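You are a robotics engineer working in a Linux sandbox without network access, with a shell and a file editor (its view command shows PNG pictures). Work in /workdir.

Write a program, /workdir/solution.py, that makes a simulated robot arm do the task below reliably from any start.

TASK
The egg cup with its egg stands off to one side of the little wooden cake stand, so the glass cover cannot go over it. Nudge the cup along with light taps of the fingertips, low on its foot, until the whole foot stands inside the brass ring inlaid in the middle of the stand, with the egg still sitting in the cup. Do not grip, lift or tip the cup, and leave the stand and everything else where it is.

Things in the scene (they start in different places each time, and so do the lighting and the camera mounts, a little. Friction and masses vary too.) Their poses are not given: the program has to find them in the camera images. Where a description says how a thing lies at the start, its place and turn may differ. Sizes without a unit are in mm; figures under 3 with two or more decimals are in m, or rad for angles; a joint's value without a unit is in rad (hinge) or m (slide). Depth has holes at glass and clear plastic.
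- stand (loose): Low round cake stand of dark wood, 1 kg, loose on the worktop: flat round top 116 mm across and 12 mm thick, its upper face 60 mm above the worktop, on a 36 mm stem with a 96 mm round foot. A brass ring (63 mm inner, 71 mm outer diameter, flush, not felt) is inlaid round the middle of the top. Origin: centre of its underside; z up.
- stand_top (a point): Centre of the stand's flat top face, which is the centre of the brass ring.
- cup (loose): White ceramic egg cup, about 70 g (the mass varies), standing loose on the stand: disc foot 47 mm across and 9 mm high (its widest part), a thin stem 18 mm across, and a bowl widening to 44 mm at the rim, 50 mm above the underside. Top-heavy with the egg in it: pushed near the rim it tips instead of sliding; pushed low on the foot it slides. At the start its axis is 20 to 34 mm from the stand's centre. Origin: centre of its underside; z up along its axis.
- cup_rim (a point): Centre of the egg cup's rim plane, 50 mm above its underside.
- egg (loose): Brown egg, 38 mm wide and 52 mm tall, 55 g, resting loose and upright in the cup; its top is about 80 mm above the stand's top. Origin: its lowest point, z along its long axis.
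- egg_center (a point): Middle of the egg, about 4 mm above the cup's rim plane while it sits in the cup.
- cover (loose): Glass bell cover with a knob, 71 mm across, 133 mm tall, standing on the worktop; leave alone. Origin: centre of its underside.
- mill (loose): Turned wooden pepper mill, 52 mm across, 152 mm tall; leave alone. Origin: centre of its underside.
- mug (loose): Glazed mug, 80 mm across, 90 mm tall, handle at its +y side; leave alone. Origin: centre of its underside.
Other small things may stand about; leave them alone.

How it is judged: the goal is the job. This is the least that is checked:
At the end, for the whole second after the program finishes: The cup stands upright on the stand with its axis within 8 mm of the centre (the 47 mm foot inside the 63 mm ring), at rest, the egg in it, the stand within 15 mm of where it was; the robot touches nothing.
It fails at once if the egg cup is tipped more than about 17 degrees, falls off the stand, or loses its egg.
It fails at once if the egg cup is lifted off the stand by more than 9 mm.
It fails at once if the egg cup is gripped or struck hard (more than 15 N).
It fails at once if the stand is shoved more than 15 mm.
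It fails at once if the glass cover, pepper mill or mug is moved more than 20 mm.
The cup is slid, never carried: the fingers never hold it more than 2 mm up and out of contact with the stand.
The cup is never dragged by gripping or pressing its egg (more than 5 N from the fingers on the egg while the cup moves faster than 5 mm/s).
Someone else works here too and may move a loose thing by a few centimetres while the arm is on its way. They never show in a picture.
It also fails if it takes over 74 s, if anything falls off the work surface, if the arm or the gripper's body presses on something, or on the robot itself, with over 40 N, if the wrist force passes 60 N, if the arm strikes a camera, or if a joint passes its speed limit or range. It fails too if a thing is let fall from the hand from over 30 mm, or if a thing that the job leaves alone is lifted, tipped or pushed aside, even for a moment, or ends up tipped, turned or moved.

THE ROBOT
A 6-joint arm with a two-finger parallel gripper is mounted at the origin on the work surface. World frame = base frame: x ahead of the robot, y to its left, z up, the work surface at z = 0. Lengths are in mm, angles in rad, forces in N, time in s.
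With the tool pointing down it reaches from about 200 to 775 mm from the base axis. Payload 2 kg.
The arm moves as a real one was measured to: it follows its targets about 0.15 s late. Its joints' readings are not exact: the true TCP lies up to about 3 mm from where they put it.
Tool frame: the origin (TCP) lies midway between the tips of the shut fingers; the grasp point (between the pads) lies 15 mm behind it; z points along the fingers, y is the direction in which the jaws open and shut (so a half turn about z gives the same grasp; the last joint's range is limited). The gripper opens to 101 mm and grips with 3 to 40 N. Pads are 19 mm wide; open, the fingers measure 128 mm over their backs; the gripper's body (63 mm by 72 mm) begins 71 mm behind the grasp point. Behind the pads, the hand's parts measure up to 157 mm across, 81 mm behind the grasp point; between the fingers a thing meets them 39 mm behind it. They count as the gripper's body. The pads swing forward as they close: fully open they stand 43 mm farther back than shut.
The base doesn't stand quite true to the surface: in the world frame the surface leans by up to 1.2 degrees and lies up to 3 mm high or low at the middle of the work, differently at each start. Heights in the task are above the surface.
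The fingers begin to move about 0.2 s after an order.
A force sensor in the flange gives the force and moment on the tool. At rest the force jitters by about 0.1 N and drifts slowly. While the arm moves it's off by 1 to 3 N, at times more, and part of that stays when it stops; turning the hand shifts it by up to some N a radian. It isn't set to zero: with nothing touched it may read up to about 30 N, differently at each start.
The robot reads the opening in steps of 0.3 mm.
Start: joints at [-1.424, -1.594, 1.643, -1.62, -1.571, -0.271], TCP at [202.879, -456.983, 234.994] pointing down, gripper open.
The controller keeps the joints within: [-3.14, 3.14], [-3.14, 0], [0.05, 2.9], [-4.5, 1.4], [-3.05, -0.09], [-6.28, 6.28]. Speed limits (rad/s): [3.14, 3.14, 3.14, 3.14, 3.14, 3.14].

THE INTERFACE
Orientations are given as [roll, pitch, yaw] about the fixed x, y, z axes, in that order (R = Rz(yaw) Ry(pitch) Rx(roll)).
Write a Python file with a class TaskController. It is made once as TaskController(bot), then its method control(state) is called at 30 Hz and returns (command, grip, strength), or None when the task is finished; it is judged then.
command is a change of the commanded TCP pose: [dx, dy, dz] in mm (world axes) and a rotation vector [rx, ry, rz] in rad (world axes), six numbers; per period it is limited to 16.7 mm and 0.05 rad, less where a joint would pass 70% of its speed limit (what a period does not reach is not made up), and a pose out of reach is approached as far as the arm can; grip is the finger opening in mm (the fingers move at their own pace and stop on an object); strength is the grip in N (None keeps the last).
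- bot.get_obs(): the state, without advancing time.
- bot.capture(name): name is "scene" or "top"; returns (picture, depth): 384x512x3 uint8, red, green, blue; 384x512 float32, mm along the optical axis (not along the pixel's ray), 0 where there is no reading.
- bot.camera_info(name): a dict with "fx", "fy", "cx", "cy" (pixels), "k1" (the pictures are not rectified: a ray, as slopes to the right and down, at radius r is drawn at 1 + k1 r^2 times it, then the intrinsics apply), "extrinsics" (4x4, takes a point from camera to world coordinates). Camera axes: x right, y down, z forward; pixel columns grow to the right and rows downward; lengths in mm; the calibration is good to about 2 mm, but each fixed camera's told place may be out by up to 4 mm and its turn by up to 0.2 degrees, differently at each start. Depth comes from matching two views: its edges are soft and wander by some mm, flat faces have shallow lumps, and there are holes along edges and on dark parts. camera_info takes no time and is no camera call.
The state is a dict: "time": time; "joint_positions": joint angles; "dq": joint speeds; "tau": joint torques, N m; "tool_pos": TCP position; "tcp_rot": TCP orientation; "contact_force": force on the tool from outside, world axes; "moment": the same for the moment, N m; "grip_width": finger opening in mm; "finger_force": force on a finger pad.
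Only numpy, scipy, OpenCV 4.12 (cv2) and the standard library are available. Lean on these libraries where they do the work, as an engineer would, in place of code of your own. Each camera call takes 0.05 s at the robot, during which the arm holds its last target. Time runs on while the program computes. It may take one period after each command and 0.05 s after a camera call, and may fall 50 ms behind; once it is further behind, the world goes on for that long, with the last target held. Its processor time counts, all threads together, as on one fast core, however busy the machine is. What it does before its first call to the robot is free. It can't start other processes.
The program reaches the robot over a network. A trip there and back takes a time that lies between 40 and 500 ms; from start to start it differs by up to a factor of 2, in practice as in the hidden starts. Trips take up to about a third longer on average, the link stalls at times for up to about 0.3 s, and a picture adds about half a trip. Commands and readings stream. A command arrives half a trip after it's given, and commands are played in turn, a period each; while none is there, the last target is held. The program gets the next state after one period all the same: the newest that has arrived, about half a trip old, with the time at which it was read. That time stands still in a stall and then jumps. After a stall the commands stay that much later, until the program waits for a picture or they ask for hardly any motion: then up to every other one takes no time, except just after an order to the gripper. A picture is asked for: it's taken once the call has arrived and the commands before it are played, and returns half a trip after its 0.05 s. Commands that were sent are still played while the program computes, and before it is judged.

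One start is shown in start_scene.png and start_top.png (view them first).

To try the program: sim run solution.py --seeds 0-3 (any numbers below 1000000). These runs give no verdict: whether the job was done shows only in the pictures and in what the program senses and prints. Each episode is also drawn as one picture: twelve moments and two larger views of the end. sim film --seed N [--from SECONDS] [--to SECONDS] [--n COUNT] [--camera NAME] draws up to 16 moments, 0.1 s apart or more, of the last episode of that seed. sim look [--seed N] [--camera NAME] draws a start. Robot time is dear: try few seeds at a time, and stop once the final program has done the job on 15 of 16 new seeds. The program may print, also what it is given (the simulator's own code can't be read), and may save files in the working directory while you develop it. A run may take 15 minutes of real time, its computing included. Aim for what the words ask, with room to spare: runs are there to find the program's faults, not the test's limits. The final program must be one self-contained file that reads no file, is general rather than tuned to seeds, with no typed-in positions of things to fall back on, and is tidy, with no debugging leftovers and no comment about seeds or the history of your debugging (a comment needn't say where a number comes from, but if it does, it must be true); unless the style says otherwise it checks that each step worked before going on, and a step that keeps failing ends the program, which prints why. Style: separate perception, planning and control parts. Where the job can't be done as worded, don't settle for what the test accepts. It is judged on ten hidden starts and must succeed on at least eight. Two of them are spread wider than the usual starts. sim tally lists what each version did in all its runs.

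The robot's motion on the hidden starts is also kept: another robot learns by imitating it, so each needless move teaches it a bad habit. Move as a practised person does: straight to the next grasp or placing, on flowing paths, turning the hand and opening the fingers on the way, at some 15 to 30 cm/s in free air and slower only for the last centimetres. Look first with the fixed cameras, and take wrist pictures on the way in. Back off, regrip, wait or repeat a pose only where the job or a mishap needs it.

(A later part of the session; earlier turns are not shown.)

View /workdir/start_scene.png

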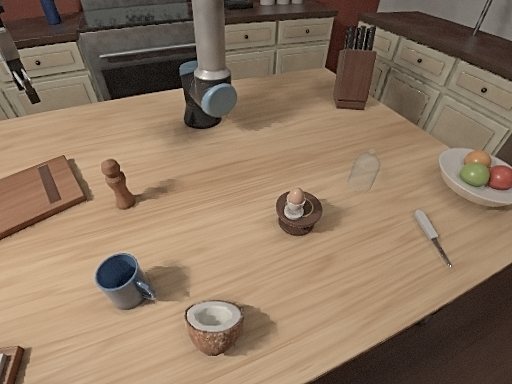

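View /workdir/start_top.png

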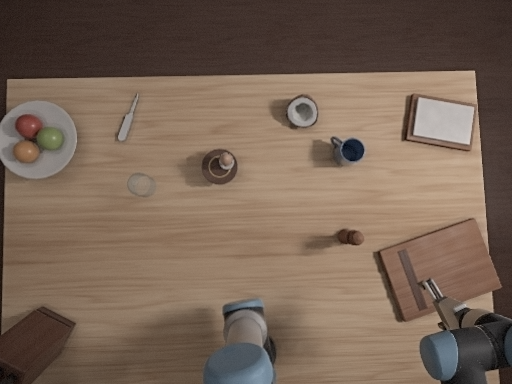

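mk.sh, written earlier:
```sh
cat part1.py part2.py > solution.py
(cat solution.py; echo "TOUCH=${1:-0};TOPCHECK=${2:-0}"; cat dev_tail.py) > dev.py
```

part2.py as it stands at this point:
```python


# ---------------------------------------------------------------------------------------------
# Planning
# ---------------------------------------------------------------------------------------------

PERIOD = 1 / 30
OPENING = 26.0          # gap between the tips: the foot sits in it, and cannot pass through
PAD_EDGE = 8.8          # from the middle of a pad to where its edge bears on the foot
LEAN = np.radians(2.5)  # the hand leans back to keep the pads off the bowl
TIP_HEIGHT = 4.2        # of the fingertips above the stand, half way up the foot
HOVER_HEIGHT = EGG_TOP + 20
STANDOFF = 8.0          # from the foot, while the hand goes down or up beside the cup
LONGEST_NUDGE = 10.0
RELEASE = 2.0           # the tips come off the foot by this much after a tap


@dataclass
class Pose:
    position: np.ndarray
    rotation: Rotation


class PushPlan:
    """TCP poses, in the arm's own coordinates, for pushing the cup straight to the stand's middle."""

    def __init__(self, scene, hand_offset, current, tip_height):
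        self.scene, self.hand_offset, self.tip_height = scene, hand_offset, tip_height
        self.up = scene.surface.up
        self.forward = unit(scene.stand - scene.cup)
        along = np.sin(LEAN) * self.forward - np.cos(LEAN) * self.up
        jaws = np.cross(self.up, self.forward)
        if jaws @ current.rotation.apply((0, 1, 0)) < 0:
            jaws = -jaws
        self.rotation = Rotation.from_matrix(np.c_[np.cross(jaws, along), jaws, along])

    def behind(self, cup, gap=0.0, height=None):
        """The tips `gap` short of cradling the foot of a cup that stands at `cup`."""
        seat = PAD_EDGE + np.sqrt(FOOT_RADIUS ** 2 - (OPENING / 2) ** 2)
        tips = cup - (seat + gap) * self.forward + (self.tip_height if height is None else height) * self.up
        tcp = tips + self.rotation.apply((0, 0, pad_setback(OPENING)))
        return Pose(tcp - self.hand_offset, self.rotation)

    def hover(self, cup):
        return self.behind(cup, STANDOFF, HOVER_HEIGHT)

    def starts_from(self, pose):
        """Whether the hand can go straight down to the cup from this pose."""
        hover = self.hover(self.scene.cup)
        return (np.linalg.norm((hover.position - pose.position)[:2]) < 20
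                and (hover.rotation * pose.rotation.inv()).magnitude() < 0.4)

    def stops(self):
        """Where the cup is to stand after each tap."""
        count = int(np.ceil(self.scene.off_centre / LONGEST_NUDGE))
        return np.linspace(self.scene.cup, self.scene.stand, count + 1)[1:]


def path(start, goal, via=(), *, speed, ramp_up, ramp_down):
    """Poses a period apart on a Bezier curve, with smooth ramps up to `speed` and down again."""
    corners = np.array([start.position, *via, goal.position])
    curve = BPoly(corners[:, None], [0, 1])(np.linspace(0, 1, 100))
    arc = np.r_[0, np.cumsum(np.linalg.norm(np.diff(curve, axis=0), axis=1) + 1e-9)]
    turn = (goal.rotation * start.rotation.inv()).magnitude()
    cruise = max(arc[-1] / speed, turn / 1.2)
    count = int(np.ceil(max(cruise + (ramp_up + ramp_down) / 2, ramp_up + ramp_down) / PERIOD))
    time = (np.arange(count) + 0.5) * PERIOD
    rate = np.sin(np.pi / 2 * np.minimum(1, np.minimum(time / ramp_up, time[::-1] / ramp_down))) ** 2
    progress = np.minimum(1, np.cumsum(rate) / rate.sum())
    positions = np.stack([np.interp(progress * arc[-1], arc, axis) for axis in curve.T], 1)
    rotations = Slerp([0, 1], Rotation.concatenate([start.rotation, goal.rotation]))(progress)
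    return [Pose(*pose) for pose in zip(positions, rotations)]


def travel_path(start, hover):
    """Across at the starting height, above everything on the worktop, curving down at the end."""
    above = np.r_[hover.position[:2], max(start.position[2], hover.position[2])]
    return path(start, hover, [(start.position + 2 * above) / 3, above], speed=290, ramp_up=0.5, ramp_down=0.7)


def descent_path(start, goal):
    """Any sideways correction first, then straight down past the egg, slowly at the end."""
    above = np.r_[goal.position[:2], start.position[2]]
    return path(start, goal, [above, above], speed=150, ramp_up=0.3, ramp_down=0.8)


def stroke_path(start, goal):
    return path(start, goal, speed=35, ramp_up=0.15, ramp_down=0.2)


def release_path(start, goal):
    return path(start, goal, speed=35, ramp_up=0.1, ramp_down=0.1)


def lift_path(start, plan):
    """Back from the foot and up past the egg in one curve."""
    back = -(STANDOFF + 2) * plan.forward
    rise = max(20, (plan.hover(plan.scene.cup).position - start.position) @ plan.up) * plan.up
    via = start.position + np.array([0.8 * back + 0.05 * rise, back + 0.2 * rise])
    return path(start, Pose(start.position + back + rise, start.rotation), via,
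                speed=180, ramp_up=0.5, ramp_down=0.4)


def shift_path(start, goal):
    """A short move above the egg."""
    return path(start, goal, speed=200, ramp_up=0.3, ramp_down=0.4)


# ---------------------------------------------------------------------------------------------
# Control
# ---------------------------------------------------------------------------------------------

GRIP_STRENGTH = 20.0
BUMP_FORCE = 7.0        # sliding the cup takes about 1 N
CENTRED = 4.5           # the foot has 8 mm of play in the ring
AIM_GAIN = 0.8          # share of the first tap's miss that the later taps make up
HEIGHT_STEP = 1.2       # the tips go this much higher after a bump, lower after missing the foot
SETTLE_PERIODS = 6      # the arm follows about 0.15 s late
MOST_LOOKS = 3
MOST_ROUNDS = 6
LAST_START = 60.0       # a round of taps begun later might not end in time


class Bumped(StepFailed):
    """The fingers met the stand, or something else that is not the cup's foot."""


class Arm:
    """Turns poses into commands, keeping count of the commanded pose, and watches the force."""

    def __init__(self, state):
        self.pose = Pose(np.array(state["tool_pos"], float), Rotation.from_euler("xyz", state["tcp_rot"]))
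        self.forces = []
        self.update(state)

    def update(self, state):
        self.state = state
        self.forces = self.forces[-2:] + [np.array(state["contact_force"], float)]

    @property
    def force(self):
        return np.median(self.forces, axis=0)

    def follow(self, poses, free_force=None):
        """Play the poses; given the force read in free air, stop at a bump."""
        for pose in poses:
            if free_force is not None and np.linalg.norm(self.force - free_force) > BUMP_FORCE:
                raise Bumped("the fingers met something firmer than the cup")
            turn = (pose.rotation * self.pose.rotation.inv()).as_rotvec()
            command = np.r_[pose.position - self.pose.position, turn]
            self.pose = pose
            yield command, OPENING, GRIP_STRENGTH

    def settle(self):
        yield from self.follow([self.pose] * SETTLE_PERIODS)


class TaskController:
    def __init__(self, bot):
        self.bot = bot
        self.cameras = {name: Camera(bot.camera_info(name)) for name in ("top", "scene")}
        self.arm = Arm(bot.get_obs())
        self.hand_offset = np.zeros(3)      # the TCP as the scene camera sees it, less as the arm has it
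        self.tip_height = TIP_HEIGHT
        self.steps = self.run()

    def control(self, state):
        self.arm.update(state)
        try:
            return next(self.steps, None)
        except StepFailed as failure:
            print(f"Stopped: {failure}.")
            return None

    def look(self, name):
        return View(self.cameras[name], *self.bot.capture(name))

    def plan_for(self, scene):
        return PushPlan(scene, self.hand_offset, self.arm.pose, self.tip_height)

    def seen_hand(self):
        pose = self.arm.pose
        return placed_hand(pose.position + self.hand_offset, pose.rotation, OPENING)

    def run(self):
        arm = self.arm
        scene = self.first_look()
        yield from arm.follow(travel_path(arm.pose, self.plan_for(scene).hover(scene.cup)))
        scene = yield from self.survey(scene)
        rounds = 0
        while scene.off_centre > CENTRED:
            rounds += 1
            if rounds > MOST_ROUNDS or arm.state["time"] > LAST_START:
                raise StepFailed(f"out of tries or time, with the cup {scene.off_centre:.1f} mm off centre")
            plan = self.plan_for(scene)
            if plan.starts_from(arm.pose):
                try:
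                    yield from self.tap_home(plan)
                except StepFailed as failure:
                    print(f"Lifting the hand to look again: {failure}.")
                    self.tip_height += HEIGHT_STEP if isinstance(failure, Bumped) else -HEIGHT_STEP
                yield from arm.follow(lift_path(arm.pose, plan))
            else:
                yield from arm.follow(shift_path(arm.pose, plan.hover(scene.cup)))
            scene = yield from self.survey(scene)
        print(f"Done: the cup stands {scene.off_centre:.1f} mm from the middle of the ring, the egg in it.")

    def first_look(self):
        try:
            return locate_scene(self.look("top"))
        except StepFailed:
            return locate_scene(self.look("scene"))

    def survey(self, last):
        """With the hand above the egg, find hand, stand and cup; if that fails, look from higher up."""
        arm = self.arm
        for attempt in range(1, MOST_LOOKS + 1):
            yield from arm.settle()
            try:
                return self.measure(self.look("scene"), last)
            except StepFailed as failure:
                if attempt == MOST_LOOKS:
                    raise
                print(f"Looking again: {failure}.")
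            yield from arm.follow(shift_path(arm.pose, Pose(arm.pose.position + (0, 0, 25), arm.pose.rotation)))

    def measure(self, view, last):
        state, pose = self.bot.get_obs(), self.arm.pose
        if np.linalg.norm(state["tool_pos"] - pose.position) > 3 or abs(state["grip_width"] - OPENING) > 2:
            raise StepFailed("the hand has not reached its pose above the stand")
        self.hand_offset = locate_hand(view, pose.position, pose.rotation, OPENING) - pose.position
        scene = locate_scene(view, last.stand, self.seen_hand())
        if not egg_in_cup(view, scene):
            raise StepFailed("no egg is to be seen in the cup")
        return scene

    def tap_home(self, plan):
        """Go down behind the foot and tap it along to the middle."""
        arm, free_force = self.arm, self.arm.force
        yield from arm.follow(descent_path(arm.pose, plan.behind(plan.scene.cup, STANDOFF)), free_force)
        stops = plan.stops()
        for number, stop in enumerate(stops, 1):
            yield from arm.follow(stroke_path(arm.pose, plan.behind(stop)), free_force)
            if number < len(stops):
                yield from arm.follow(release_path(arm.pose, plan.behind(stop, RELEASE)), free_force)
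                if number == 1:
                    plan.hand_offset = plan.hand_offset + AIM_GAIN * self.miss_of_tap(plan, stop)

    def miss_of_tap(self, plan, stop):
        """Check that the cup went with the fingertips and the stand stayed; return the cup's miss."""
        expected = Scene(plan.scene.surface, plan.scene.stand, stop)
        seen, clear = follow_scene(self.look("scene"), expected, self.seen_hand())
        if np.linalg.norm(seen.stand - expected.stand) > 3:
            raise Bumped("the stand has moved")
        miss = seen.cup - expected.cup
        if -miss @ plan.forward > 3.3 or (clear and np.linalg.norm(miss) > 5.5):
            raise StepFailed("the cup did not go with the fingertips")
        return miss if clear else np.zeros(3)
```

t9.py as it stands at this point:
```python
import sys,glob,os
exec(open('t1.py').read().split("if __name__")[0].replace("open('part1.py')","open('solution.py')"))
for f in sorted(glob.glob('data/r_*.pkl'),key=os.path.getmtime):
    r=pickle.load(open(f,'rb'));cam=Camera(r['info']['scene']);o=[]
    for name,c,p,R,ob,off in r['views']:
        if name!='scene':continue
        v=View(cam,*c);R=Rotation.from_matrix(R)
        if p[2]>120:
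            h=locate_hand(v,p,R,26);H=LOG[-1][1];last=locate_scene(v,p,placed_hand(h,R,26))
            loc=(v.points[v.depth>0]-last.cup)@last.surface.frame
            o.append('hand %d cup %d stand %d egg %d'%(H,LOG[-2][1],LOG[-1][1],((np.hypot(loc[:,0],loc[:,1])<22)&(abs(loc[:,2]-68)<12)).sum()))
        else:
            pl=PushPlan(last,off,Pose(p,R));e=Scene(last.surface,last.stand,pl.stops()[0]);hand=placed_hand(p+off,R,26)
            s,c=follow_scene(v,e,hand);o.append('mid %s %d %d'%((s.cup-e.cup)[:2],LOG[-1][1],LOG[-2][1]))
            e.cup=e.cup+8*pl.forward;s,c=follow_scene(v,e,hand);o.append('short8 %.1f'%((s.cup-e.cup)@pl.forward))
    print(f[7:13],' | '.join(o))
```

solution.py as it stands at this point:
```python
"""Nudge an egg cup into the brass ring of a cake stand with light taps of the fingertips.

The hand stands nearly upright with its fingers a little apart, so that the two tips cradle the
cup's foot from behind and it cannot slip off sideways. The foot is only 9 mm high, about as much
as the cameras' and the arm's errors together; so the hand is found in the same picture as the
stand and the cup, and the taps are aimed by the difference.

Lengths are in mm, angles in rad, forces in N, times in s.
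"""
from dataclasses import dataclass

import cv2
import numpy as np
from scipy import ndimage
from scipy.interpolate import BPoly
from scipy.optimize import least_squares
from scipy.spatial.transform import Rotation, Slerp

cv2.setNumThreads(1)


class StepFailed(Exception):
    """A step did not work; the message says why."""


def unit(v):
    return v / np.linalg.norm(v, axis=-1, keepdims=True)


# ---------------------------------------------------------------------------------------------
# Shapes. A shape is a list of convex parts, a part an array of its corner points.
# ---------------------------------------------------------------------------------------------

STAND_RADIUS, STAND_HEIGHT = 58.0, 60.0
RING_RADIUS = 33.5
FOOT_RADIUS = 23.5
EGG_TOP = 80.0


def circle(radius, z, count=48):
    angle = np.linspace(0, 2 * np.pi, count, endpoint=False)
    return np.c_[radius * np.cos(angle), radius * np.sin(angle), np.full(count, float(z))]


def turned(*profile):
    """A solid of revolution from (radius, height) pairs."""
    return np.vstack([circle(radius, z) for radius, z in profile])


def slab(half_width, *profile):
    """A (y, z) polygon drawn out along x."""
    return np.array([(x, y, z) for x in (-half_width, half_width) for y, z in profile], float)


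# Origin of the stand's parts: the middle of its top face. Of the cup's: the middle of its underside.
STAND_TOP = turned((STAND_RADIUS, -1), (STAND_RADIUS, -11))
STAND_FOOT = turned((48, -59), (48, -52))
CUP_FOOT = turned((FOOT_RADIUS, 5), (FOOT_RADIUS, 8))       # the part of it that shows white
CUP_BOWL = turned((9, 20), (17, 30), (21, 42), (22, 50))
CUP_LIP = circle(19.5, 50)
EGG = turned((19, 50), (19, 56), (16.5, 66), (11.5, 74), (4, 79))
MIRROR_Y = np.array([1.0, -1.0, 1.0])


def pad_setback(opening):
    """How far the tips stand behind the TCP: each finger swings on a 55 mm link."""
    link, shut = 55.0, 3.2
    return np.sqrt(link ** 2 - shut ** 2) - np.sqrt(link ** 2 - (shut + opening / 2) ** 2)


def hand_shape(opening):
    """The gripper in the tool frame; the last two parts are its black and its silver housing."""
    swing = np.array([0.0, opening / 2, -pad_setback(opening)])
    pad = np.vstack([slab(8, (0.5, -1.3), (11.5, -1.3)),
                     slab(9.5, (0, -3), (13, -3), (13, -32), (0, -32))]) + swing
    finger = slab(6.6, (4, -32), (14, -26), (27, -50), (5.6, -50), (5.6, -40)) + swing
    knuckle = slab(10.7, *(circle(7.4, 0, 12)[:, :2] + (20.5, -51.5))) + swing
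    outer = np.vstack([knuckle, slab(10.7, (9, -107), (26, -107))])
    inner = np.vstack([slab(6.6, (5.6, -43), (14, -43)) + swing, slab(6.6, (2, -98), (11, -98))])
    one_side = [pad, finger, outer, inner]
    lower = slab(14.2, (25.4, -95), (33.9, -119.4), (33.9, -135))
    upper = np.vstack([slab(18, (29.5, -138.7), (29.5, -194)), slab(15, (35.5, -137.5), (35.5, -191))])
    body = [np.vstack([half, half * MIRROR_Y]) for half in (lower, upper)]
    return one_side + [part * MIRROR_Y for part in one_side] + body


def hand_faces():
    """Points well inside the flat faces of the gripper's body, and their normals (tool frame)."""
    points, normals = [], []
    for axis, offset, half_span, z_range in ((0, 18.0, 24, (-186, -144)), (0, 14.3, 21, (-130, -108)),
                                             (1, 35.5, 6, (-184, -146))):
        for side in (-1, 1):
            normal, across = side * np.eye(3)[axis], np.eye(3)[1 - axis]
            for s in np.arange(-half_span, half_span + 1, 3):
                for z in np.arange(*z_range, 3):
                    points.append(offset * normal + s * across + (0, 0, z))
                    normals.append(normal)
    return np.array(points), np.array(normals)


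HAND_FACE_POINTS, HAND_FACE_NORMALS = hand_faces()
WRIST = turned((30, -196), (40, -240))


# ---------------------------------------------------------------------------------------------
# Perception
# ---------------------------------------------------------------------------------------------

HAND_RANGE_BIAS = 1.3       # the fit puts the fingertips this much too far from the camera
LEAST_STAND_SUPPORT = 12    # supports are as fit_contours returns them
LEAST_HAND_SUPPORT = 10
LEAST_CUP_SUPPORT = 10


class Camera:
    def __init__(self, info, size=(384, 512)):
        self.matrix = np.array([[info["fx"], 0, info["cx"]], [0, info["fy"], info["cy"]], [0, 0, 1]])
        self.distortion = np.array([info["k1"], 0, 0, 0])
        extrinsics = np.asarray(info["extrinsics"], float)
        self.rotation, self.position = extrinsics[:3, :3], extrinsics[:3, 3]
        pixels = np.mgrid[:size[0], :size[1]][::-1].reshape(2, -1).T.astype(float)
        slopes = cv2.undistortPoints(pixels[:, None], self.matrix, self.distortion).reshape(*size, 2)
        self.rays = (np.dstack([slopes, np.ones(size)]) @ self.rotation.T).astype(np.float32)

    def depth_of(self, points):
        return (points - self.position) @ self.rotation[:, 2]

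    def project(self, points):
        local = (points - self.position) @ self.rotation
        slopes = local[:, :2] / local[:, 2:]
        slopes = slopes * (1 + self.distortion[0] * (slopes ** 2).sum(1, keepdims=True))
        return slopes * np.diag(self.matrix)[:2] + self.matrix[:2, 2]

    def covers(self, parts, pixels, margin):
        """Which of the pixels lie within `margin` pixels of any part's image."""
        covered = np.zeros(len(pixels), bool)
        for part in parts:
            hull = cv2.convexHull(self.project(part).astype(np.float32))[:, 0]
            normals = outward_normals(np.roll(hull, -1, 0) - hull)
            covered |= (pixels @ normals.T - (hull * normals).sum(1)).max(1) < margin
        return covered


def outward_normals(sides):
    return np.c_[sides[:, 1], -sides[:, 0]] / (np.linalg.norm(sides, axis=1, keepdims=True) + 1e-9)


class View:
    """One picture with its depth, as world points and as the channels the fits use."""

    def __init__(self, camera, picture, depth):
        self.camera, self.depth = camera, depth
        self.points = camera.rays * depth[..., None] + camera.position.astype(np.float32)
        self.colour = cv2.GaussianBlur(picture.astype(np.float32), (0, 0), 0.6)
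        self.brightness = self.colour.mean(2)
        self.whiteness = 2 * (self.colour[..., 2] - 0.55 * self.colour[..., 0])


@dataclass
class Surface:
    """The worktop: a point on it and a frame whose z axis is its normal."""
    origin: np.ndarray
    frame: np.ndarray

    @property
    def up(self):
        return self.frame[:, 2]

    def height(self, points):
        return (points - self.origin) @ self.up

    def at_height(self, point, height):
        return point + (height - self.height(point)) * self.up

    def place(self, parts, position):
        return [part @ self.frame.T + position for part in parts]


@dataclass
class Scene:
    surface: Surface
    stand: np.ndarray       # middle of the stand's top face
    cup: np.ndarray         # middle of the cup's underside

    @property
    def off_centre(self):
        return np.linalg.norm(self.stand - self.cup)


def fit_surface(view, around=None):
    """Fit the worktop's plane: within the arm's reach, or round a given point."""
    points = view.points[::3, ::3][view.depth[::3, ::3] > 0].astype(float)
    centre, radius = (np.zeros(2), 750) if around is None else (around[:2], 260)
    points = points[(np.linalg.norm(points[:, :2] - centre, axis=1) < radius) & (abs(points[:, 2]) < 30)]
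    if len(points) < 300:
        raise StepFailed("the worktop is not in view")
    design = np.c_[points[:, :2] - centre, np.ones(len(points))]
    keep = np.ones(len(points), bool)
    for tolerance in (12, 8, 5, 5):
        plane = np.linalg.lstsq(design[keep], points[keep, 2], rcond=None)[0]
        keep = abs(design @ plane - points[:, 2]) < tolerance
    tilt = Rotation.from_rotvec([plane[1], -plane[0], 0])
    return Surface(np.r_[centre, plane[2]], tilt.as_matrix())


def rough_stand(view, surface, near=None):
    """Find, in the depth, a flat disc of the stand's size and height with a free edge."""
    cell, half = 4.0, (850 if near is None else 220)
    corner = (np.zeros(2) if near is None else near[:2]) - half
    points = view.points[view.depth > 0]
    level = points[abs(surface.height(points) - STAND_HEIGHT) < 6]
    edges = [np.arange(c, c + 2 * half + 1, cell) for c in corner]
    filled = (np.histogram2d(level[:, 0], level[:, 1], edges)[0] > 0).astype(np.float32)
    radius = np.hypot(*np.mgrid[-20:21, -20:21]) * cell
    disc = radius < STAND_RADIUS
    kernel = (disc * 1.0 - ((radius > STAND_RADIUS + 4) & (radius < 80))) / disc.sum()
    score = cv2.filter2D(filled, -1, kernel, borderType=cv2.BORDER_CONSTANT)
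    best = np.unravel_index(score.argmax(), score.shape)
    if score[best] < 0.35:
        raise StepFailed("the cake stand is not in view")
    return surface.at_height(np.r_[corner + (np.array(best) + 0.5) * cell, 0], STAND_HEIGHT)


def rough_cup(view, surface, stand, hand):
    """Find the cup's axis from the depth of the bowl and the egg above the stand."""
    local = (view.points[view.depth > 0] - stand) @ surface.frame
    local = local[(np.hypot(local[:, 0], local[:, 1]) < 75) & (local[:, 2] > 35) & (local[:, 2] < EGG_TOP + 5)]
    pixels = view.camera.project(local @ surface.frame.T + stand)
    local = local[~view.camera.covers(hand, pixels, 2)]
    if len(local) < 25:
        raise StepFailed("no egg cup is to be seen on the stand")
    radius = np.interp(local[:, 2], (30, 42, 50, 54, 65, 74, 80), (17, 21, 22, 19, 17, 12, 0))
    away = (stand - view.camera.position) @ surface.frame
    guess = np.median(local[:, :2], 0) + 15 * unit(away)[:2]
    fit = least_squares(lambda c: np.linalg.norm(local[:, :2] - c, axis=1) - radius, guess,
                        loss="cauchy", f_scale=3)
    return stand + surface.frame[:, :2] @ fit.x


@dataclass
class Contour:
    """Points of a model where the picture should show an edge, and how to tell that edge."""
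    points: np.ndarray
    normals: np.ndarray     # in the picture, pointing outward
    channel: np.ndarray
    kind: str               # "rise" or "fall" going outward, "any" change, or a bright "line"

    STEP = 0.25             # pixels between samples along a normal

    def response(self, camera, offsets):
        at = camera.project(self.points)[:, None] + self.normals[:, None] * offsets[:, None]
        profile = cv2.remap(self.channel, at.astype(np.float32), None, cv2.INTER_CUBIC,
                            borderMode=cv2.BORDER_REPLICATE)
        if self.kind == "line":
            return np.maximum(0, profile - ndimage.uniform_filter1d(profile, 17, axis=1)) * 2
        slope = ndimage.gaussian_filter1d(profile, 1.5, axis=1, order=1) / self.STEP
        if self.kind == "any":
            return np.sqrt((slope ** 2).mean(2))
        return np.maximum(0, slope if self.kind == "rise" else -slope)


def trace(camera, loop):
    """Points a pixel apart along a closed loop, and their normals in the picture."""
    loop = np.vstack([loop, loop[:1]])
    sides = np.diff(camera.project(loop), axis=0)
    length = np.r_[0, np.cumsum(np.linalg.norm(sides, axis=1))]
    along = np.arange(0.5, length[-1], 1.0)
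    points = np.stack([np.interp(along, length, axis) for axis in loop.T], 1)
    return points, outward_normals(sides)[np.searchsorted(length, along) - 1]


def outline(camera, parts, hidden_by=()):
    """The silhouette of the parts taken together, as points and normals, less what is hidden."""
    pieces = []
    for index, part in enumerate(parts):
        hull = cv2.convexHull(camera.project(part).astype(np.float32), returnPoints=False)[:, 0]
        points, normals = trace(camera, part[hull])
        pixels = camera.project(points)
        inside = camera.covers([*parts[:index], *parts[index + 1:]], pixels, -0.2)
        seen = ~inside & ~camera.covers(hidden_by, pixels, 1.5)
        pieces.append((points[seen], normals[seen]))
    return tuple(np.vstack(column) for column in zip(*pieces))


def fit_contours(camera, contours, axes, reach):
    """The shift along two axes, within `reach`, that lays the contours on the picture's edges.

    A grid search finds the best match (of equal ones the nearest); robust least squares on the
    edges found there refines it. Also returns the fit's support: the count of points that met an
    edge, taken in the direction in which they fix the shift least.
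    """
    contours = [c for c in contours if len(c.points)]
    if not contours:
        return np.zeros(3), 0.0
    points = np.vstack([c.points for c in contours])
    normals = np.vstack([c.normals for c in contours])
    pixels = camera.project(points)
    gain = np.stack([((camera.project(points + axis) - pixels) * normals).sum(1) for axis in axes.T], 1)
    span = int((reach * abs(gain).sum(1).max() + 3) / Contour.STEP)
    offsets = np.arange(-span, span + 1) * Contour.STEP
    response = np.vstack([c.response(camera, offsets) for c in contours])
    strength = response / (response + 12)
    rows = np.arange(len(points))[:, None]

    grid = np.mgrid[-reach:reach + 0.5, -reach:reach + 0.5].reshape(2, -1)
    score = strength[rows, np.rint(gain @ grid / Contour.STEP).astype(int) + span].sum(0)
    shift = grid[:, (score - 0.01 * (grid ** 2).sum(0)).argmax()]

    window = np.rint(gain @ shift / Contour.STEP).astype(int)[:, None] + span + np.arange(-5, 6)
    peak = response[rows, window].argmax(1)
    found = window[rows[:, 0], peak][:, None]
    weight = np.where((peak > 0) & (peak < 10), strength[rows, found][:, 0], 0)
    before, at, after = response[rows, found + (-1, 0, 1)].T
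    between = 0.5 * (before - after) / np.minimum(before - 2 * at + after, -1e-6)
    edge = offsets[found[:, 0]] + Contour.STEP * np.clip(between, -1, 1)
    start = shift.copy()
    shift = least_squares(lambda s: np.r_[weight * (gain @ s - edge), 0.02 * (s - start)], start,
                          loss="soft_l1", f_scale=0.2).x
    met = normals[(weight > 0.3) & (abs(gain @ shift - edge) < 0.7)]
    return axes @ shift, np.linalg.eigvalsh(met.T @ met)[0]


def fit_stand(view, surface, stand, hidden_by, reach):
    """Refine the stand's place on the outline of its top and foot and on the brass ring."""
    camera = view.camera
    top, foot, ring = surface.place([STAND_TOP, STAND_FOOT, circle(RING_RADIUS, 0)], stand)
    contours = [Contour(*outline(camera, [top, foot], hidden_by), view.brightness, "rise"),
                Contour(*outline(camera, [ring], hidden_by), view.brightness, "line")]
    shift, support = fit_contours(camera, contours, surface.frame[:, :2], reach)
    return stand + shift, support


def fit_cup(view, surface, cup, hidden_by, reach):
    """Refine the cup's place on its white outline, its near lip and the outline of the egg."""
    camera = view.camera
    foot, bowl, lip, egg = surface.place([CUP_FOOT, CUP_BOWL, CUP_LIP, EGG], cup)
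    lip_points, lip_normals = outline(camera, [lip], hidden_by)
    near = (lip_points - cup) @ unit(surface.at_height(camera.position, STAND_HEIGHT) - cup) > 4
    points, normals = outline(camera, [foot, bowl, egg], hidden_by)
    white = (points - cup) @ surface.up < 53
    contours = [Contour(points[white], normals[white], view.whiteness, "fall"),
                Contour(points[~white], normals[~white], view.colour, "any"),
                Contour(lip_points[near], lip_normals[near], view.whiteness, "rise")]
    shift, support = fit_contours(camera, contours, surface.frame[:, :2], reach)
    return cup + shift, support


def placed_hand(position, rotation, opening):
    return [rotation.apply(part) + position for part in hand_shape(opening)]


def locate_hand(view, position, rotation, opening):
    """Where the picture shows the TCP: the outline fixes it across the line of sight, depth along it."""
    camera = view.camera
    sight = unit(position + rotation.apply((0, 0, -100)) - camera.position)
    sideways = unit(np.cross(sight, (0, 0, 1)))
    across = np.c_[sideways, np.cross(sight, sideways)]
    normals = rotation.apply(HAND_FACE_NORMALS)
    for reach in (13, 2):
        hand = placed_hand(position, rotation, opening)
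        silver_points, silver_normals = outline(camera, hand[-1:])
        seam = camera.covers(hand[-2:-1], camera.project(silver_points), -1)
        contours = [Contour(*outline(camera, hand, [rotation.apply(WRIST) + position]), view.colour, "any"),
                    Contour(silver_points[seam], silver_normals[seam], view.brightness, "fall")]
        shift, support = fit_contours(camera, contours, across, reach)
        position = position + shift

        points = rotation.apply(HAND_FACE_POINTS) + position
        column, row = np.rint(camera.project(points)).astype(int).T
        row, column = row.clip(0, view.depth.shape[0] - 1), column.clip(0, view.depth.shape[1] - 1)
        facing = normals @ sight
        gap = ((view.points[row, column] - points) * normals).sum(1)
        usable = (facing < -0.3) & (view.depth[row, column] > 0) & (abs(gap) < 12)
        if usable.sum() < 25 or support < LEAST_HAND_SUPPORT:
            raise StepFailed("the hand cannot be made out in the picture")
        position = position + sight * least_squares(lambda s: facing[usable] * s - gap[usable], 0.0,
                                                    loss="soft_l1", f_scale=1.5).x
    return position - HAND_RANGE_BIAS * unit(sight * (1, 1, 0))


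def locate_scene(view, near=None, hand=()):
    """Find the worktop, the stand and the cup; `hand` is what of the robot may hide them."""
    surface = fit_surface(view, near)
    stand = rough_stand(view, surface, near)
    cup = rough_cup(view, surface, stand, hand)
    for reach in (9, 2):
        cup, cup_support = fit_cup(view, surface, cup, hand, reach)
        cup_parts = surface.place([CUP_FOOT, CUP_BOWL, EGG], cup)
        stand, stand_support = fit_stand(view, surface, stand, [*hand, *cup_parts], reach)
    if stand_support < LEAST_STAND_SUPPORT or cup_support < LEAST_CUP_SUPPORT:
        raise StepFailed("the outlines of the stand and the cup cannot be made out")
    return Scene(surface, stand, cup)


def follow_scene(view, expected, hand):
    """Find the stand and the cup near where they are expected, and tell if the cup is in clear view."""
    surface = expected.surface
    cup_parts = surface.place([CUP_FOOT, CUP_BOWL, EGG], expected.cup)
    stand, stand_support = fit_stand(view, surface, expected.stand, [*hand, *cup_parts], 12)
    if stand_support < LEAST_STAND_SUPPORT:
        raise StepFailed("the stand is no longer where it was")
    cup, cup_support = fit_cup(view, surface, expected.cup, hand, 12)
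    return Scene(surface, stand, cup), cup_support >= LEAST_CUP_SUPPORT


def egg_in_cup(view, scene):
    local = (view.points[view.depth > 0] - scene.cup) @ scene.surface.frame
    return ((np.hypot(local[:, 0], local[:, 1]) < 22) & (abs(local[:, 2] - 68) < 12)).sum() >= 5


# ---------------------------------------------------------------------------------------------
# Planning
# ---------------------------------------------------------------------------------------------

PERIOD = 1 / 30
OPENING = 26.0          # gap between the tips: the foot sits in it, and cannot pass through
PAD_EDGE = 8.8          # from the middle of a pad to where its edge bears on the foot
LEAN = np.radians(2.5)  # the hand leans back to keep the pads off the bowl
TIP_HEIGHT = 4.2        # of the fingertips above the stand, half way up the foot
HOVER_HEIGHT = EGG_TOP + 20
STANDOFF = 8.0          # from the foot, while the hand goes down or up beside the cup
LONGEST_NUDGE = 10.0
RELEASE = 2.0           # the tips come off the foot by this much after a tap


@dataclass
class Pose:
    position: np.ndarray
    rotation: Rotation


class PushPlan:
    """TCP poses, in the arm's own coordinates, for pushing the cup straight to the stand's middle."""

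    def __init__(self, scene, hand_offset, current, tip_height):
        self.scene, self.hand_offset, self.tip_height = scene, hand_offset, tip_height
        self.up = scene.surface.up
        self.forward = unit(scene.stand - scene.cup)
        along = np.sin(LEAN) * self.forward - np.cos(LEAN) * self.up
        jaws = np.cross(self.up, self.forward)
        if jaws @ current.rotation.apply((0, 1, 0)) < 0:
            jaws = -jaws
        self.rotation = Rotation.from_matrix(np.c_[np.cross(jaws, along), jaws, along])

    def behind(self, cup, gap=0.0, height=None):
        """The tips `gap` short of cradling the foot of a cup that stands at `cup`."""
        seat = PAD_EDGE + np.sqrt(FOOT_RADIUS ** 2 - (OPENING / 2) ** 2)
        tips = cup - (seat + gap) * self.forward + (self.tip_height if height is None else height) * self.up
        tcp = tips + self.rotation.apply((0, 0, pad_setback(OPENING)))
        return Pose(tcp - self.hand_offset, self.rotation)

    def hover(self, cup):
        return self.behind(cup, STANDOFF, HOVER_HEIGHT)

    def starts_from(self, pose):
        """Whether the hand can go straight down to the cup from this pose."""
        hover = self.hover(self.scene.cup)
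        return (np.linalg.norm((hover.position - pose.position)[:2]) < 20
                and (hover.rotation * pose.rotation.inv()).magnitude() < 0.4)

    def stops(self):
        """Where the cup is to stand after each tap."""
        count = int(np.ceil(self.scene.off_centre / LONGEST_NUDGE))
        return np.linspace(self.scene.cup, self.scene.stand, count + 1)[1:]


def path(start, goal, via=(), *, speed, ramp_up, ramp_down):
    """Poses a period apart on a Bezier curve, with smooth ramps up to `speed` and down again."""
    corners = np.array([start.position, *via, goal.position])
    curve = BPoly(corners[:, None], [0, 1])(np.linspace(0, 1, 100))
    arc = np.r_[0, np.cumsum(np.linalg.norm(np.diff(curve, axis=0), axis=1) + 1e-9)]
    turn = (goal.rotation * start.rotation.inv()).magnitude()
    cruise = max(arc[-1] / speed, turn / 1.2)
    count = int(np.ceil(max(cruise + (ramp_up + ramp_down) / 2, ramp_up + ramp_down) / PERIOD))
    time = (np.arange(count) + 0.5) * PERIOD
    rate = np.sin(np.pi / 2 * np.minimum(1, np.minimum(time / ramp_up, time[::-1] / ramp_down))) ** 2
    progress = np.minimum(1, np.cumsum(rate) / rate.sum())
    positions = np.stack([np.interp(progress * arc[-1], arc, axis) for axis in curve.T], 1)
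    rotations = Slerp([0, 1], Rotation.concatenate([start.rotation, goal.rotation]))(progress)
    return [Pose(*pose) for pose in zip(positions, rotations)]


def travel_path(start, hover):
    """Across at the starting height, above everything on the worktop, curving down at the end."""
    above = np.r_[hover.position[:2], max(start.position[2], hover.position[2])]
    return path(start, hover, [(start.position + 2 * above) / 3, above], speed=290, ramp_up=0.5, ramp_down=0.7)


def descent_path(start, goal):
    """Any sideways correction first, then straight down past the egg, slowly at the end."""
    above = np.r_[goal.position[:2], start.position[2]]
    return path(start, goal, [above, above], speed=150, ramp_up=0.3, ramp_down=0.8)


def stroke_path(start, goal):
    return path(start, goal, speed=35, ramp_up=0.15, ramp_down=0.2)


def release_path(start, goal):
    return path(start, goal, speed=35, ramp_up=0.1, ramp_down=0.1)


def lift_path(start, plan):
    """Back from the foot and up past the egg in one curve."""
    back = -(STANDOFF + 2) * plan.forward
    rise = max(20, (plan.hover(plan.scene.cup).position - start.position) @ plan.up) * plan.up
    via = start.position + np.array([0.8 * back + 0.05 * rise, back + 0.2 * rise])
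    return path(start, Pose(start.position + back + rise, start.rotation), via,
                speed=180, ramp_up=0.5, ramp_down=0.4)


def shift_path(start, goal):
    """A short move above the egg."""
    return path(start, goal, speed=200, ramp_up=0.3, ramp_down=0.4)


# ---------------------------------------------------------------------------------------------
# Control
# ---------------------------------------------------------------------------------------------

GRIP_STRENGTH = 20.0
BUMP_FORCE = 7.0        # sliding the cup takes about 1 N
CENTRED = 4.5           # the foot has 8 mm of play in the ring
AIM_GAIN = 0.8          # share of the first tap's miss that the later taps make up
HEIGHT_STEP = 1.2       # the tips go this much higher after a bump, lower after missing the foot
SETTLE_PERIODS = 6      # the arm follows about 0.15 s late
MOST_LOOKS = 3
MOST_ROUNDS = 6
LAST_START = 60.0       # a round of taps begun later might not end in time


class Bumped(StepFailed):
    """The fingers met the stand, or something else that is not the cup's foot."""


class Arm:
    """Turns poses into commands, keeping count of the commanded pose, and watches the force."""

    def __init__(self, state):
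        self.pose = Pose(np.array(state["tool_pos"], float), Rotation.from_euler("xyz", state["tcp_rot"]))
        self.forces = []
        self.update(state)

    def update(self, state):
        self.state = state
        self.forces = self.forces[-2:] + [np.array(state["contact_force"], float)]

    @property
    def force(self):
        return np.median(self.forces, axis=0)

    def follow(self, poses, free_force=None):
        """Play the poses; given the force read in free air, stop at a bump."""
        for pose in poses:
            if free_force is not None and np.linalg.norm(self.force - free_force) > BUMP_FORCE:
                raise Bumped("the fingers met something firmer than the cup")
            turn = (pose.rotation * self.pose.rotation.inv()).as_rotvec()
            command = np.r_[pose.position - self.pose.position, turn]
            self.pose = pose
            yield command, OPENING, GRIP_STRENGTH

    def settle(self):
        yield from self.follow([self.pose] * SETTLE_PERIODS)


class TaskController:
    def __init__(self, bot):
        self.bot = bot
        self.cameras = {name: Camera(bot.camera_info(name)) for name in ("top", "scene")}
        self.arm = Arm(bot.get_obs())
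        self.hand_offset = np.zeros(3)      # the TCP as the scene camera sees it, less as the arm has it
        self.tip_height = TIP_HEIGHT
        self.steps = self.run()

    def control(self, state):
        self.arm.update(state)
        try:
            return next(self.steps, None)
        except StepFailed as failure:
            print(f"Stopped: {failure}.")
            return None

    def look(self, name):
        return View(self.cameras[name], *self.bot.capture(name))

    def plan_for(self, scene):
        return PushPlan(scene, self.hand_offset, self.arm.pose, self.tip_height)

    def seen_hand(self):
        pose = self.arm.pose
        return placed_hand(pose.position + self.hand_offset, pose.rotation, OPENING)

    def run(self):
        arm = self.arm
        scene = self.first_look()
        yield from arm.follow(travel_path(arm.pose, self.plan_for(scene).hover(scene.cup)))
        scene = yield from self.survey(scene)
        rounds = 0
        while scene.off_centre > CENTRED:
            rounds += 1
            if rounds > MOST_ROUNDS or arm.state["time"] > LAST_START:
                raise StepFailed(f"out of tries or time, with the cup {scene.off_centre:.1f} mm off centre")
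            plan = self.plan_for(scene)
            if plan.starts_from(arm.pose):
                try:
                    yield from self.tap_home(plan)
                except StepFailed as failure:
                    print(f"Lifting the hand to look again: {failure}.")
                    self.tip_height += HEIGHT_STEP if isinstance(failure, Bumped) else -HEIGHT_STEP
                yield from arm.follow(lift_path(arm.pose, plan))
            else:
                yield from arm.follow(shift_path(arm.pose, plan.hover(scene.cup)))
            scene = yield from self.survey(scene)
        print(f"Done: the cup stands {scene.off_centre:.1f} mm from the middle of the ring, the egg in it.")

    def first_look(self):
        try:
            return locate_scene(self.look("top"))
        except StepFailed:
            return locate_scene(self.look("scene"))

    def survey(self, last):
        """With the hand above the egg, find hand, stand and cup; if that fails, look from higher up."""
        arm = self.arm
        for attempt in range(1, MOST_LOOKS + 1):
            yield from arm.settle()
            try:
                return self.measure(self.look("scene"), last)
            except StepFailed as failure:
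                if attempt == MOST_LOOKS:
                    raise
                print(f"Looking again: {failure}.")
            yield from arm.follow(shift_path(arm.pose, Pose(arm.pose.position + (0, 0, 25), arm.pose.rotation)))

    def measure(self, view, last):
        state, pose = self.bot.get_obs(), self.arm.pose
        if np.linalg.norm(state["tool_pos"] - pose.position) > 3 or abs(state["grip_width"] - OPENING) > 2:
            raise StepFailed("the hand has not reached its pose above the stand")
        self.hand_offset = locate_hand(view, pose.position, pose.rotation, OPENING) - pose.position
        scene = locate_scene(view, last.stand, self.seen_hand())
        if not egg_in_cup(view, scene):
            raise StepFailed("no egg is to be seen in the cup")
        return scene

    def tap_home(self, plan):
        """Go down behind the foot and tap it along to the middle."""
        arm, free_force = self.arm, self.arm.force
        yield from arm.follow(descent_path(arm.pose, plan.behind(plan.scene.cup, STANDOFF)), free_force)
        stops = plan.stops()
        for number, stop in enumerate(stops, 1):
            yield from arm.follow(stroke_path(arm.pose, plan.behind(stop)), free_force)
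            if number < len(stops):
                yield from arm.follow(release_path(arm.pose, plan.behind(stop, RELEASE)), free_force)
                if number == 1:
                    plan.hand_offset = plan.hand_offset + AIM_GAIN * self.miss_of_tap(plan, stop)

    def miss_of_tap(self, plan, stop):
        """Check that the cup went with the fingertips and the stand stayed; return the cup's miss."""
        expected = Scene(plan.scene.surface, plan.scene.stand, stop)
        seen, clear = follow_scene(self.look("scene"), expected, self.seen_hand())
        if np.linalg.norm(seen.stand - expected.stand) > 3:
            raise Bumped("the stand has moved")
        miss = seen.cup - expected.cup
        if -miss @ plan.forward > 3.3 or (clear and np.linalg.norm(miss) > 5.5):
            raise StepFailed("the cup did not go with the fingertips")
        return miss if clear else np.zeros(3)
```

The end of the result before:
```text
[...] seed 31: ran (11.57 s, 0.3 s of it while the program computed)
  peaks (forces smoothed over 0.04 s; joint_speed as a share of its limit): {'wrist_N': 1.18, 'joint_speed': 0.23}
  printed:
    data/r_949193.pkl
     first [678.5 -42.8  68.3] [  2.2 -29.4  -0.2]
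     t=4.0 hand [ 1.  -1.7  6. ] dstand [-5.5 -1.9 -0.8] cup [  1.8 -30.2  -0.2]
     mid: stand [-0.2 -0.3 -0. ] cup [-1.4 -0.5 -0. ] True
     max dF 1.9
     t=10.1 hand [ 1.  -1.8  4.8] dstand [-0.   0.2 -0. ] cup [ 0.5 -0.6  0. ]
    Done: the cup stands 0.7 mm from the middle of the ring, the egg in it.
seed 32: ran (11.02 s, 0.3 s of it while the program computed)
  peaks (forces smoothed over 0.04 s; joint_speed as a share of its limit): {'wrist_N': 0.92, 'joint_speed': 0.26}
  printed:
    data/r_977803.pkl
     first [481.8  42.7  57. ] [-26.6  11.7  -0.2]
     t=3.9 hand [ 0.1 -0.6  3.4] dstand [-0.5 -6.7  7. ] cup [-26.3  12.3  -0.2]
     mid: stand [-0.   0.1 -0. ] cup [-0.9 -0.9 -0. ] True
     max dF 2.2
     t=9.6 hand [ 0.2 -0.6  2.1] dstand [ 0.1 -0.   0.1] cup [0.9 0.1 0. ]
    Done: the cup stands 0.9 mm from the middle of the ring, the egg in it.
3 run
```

```bash
cd /workdir; python3 - <<'E'
def rep(a,b):
    global s
    assert a in s,a
    s=s.replace(a,b)
s=open('part1.py').read()
rep("def fit_cup(view, surface, cup, hidden_by, reach):","def fit_cup(view, surface, cup, hidden_by, reach, only_along=None):")
rep('''    shift, support = fit_contours(camera, contours, surface.frame[:, :2], reach)
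    return cup + shift''','''    axes = surface.frame[:, :2] if only_along is None else np.c_[only_along, np.zeros(3)]
    shift, support = fit_contours(camera, contours, axes, reach)
    return cup + shift''')
rep('''    return Scene(surface, stand, cup), cup_support >= LEAST_CUP_SUPPORT
''','''    clear = cup_support >= LEAST_CUP_SUPPORT
    if not clear:
        cup, _ = fit_cup(view, surface, expected.cup, hand, 12, unit(expected.stand - expected.cup))
    return Scene(surface, stand, cup), clear
''')
rep('''and tell if the cup is in clear view."""''','''and tell if the cup is in clear view.

    Seen only through the gap between the fingers, the cup is placed only along its way to the middle.
    """''')
open('part1.py','w').write(s)
s=open('part2.py').read()
rep("TIP_HEIGHT = 4.2        # of the fingertips above the stand, half way up the foot","TIP_HEIGHT = 3.6        # of the fingertips above the stand, a little under half way up the foot")
rep("SETTLE_PERIODS = 6","SETTLE_PERIODS = 9")
rep("speed=180, ramp_up=0.5, ramp_down=0.4","speed=200, ramp_up=0.5, ramp_down=0.5")
rep("(clear and np.linalg.norm(miss) > 5.5)","np.linalg.norm(miss) > 5.5")
open('part2.py','w').write(s)
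E
sh mk.sh 1 0; sed -i 's/Pose(p,R));e=/Pose(p,R),4);e=/' t9.py; rm data/r_965644.pkl data/r_959785.pkl; python3 t9.py | cut -d'|' -f2,3 | paste - - -; sim run dev.py --seeds 40-43 | grep -v drawn
```

```text
 mid [-0.2 -0.7] 17 79 | short8 -8.4 	 mid [1.  0.9] 29 65 | short8 -9.1 	 mid [-0.8  0.2] 0 0 | short8 -6.9 
 mid [ 0.4 -1.1] 25 58 | short8 -9.1 	 mid [ 0.5 -2.3] 25 65 | short8 -10.2 	 mid [0.2 0.7] 20 60 | short8 -8.2 
 mid [ 1.5 -1.4] 27 60 | short8 -9.3 	 mid [ 1.4 -1.5] 17 69 | short8 -7.2 	 mid [-1.2  2.6] 3 4 | short8 -7.1 
 mid [ 0.3 -0.2] 18 61 | short8 -7.2 	 mid [ 0.7 -0.6] 0 0 | short8 -8.7 	 mid [1.1 0.3] 34 68 | short8 -7.9 
 mid [ 0.2 -0.4] 19 53 | short8 -8.4 	 mid [ 0.2 -1.3] 31 69 | short8 -8.9 	 mid [ 2.5 -0.1] 1 1 | short8 -10.8 
 mid [-0.9 -0.9] 13 72 | short8 -7.6 	 mid [-1.3 -0.5] 16 70 | short8 -8.3 	
seed 40: ran (19.27 s, 0.29 s of it while the program computed)
  peaks (forces smoothed over 0.04 s; joint_speed as a share of its limit): {'wrist_N': 3.91, 'joint_speed': 0.43}
  printed:
    data/r_984043.pkl
     first [513.2  17.7  53.2] [-21.4 -19.4   0.6]
     t=3.6 hand [3.  1.5 3. ] dstand [ 7.5  4.5 11.2] cup [-19.8 -20.    0.4]
     mid: stand [-0.1 -0.   0. ] cup [ 0.9 -0.5 -0. ] True
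     max dF 1.4
     t=9.1 hand [3.  1.3 3.2] dstand [-0.   0.3 -0.1] cup [ 0.3 -0.1 -0. ]
    Done: the cup stands 0.3 mm from the middle of the ring, the egg in it.
     TOUCH at tip height -0.77 (0.4 expected)
seed 41: ran (21.16 s, 0.33 s of it while the program computed)
  peaks (forces smoothed over 0.04 s; joint_speed as a share of its limit): {'wrist_N': 5.9, 'joint_speed': 0.23}
  printed:
    data/r_945174.pkl
     first [511.7 150.   60.2] [29.5 -3.4  0.2]
     t=4.5 hand [2.1 0.6 4.5] dstand [ 3.3 -3.   1.8] cup [31.6 -4.1  0.2]
     mid: stand [ 0.2  0.3 -0. ] cup [ 0.2 -0.   0. ] False
     max dF 1.7
     t=10.9 hand [1.7 0.7 3.5] dstand [-0.  -0.1  0. ] cup [ 0.7 -0.6  0. ]
    Done: the cup stands 1.0 mm from the middle of the ring, the egg in it.
     TOUCH at tip height -0.67 (0.4 expected)
seed 42: ran (19.23 s, 0.33 s of it while the program computed)
  peaks (forces smoothed over 0.04 s; joint_speed as a share of its limit): {'wrist_N': 4.1, 'joint_speed': 0.26}
  printed:
    data/r_955024.pkl
     first [622.3  45.   69.5] [ -0.7 -23.5  -0.2]
     t=4.0 hand [ 4.3 -1.2  3.1] dstand [ 2.2  0.  -5.1] cup [ -0.4 -23.5  -0.2]
     mid: stand [-0.2 -0.1 -0. ] cup [-1.4 -0.1 -0. ] True
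     max dF 1.4
     t=9.4 hand [ 4.  -1.   2.5] dstand [0.1 0.  0.1] cup [ 0.7 -0.5 -0. ]
    Done: the cup stands 0.8 mm from the middle of the ring, the egg in it.
     TOUCH at tip height -0.39 (0.4 expected)
seed 43: ran (20.74 s, 0.32 s of it while the program computed)
  peaks (forces smoothed over 0.04 s; joint_speed as a share of its limit): {'wrist_N': 5.64, 'joint_speed': 0.22}
  printed:
    data/r_964303.pkl
     first [ 525.1 -137.3   65. ] [-15.4  22.6  -0.2]
     t=3.6 hand [ 2.8 -0.5  5.1] dstand [ 4.6 -0.3  3.6] cup [-16.1  21.9  -0.2]
     mid: stand [-0.   0.2 -0. ] cup [-0.6  0.4 -0. ] True
     max dF 1.7
     t=9.3 hand [ 3.3 -0.5  4.8] dstand [-0.1 -0.3  0. ] cup [ 0.9 -0.1  0. ]
    Done: the cup stands 0.9 mm from the middle of the ring, the egg in it.
     TOUCH at tip height -1.82 (0.4 expected)
4 run
```

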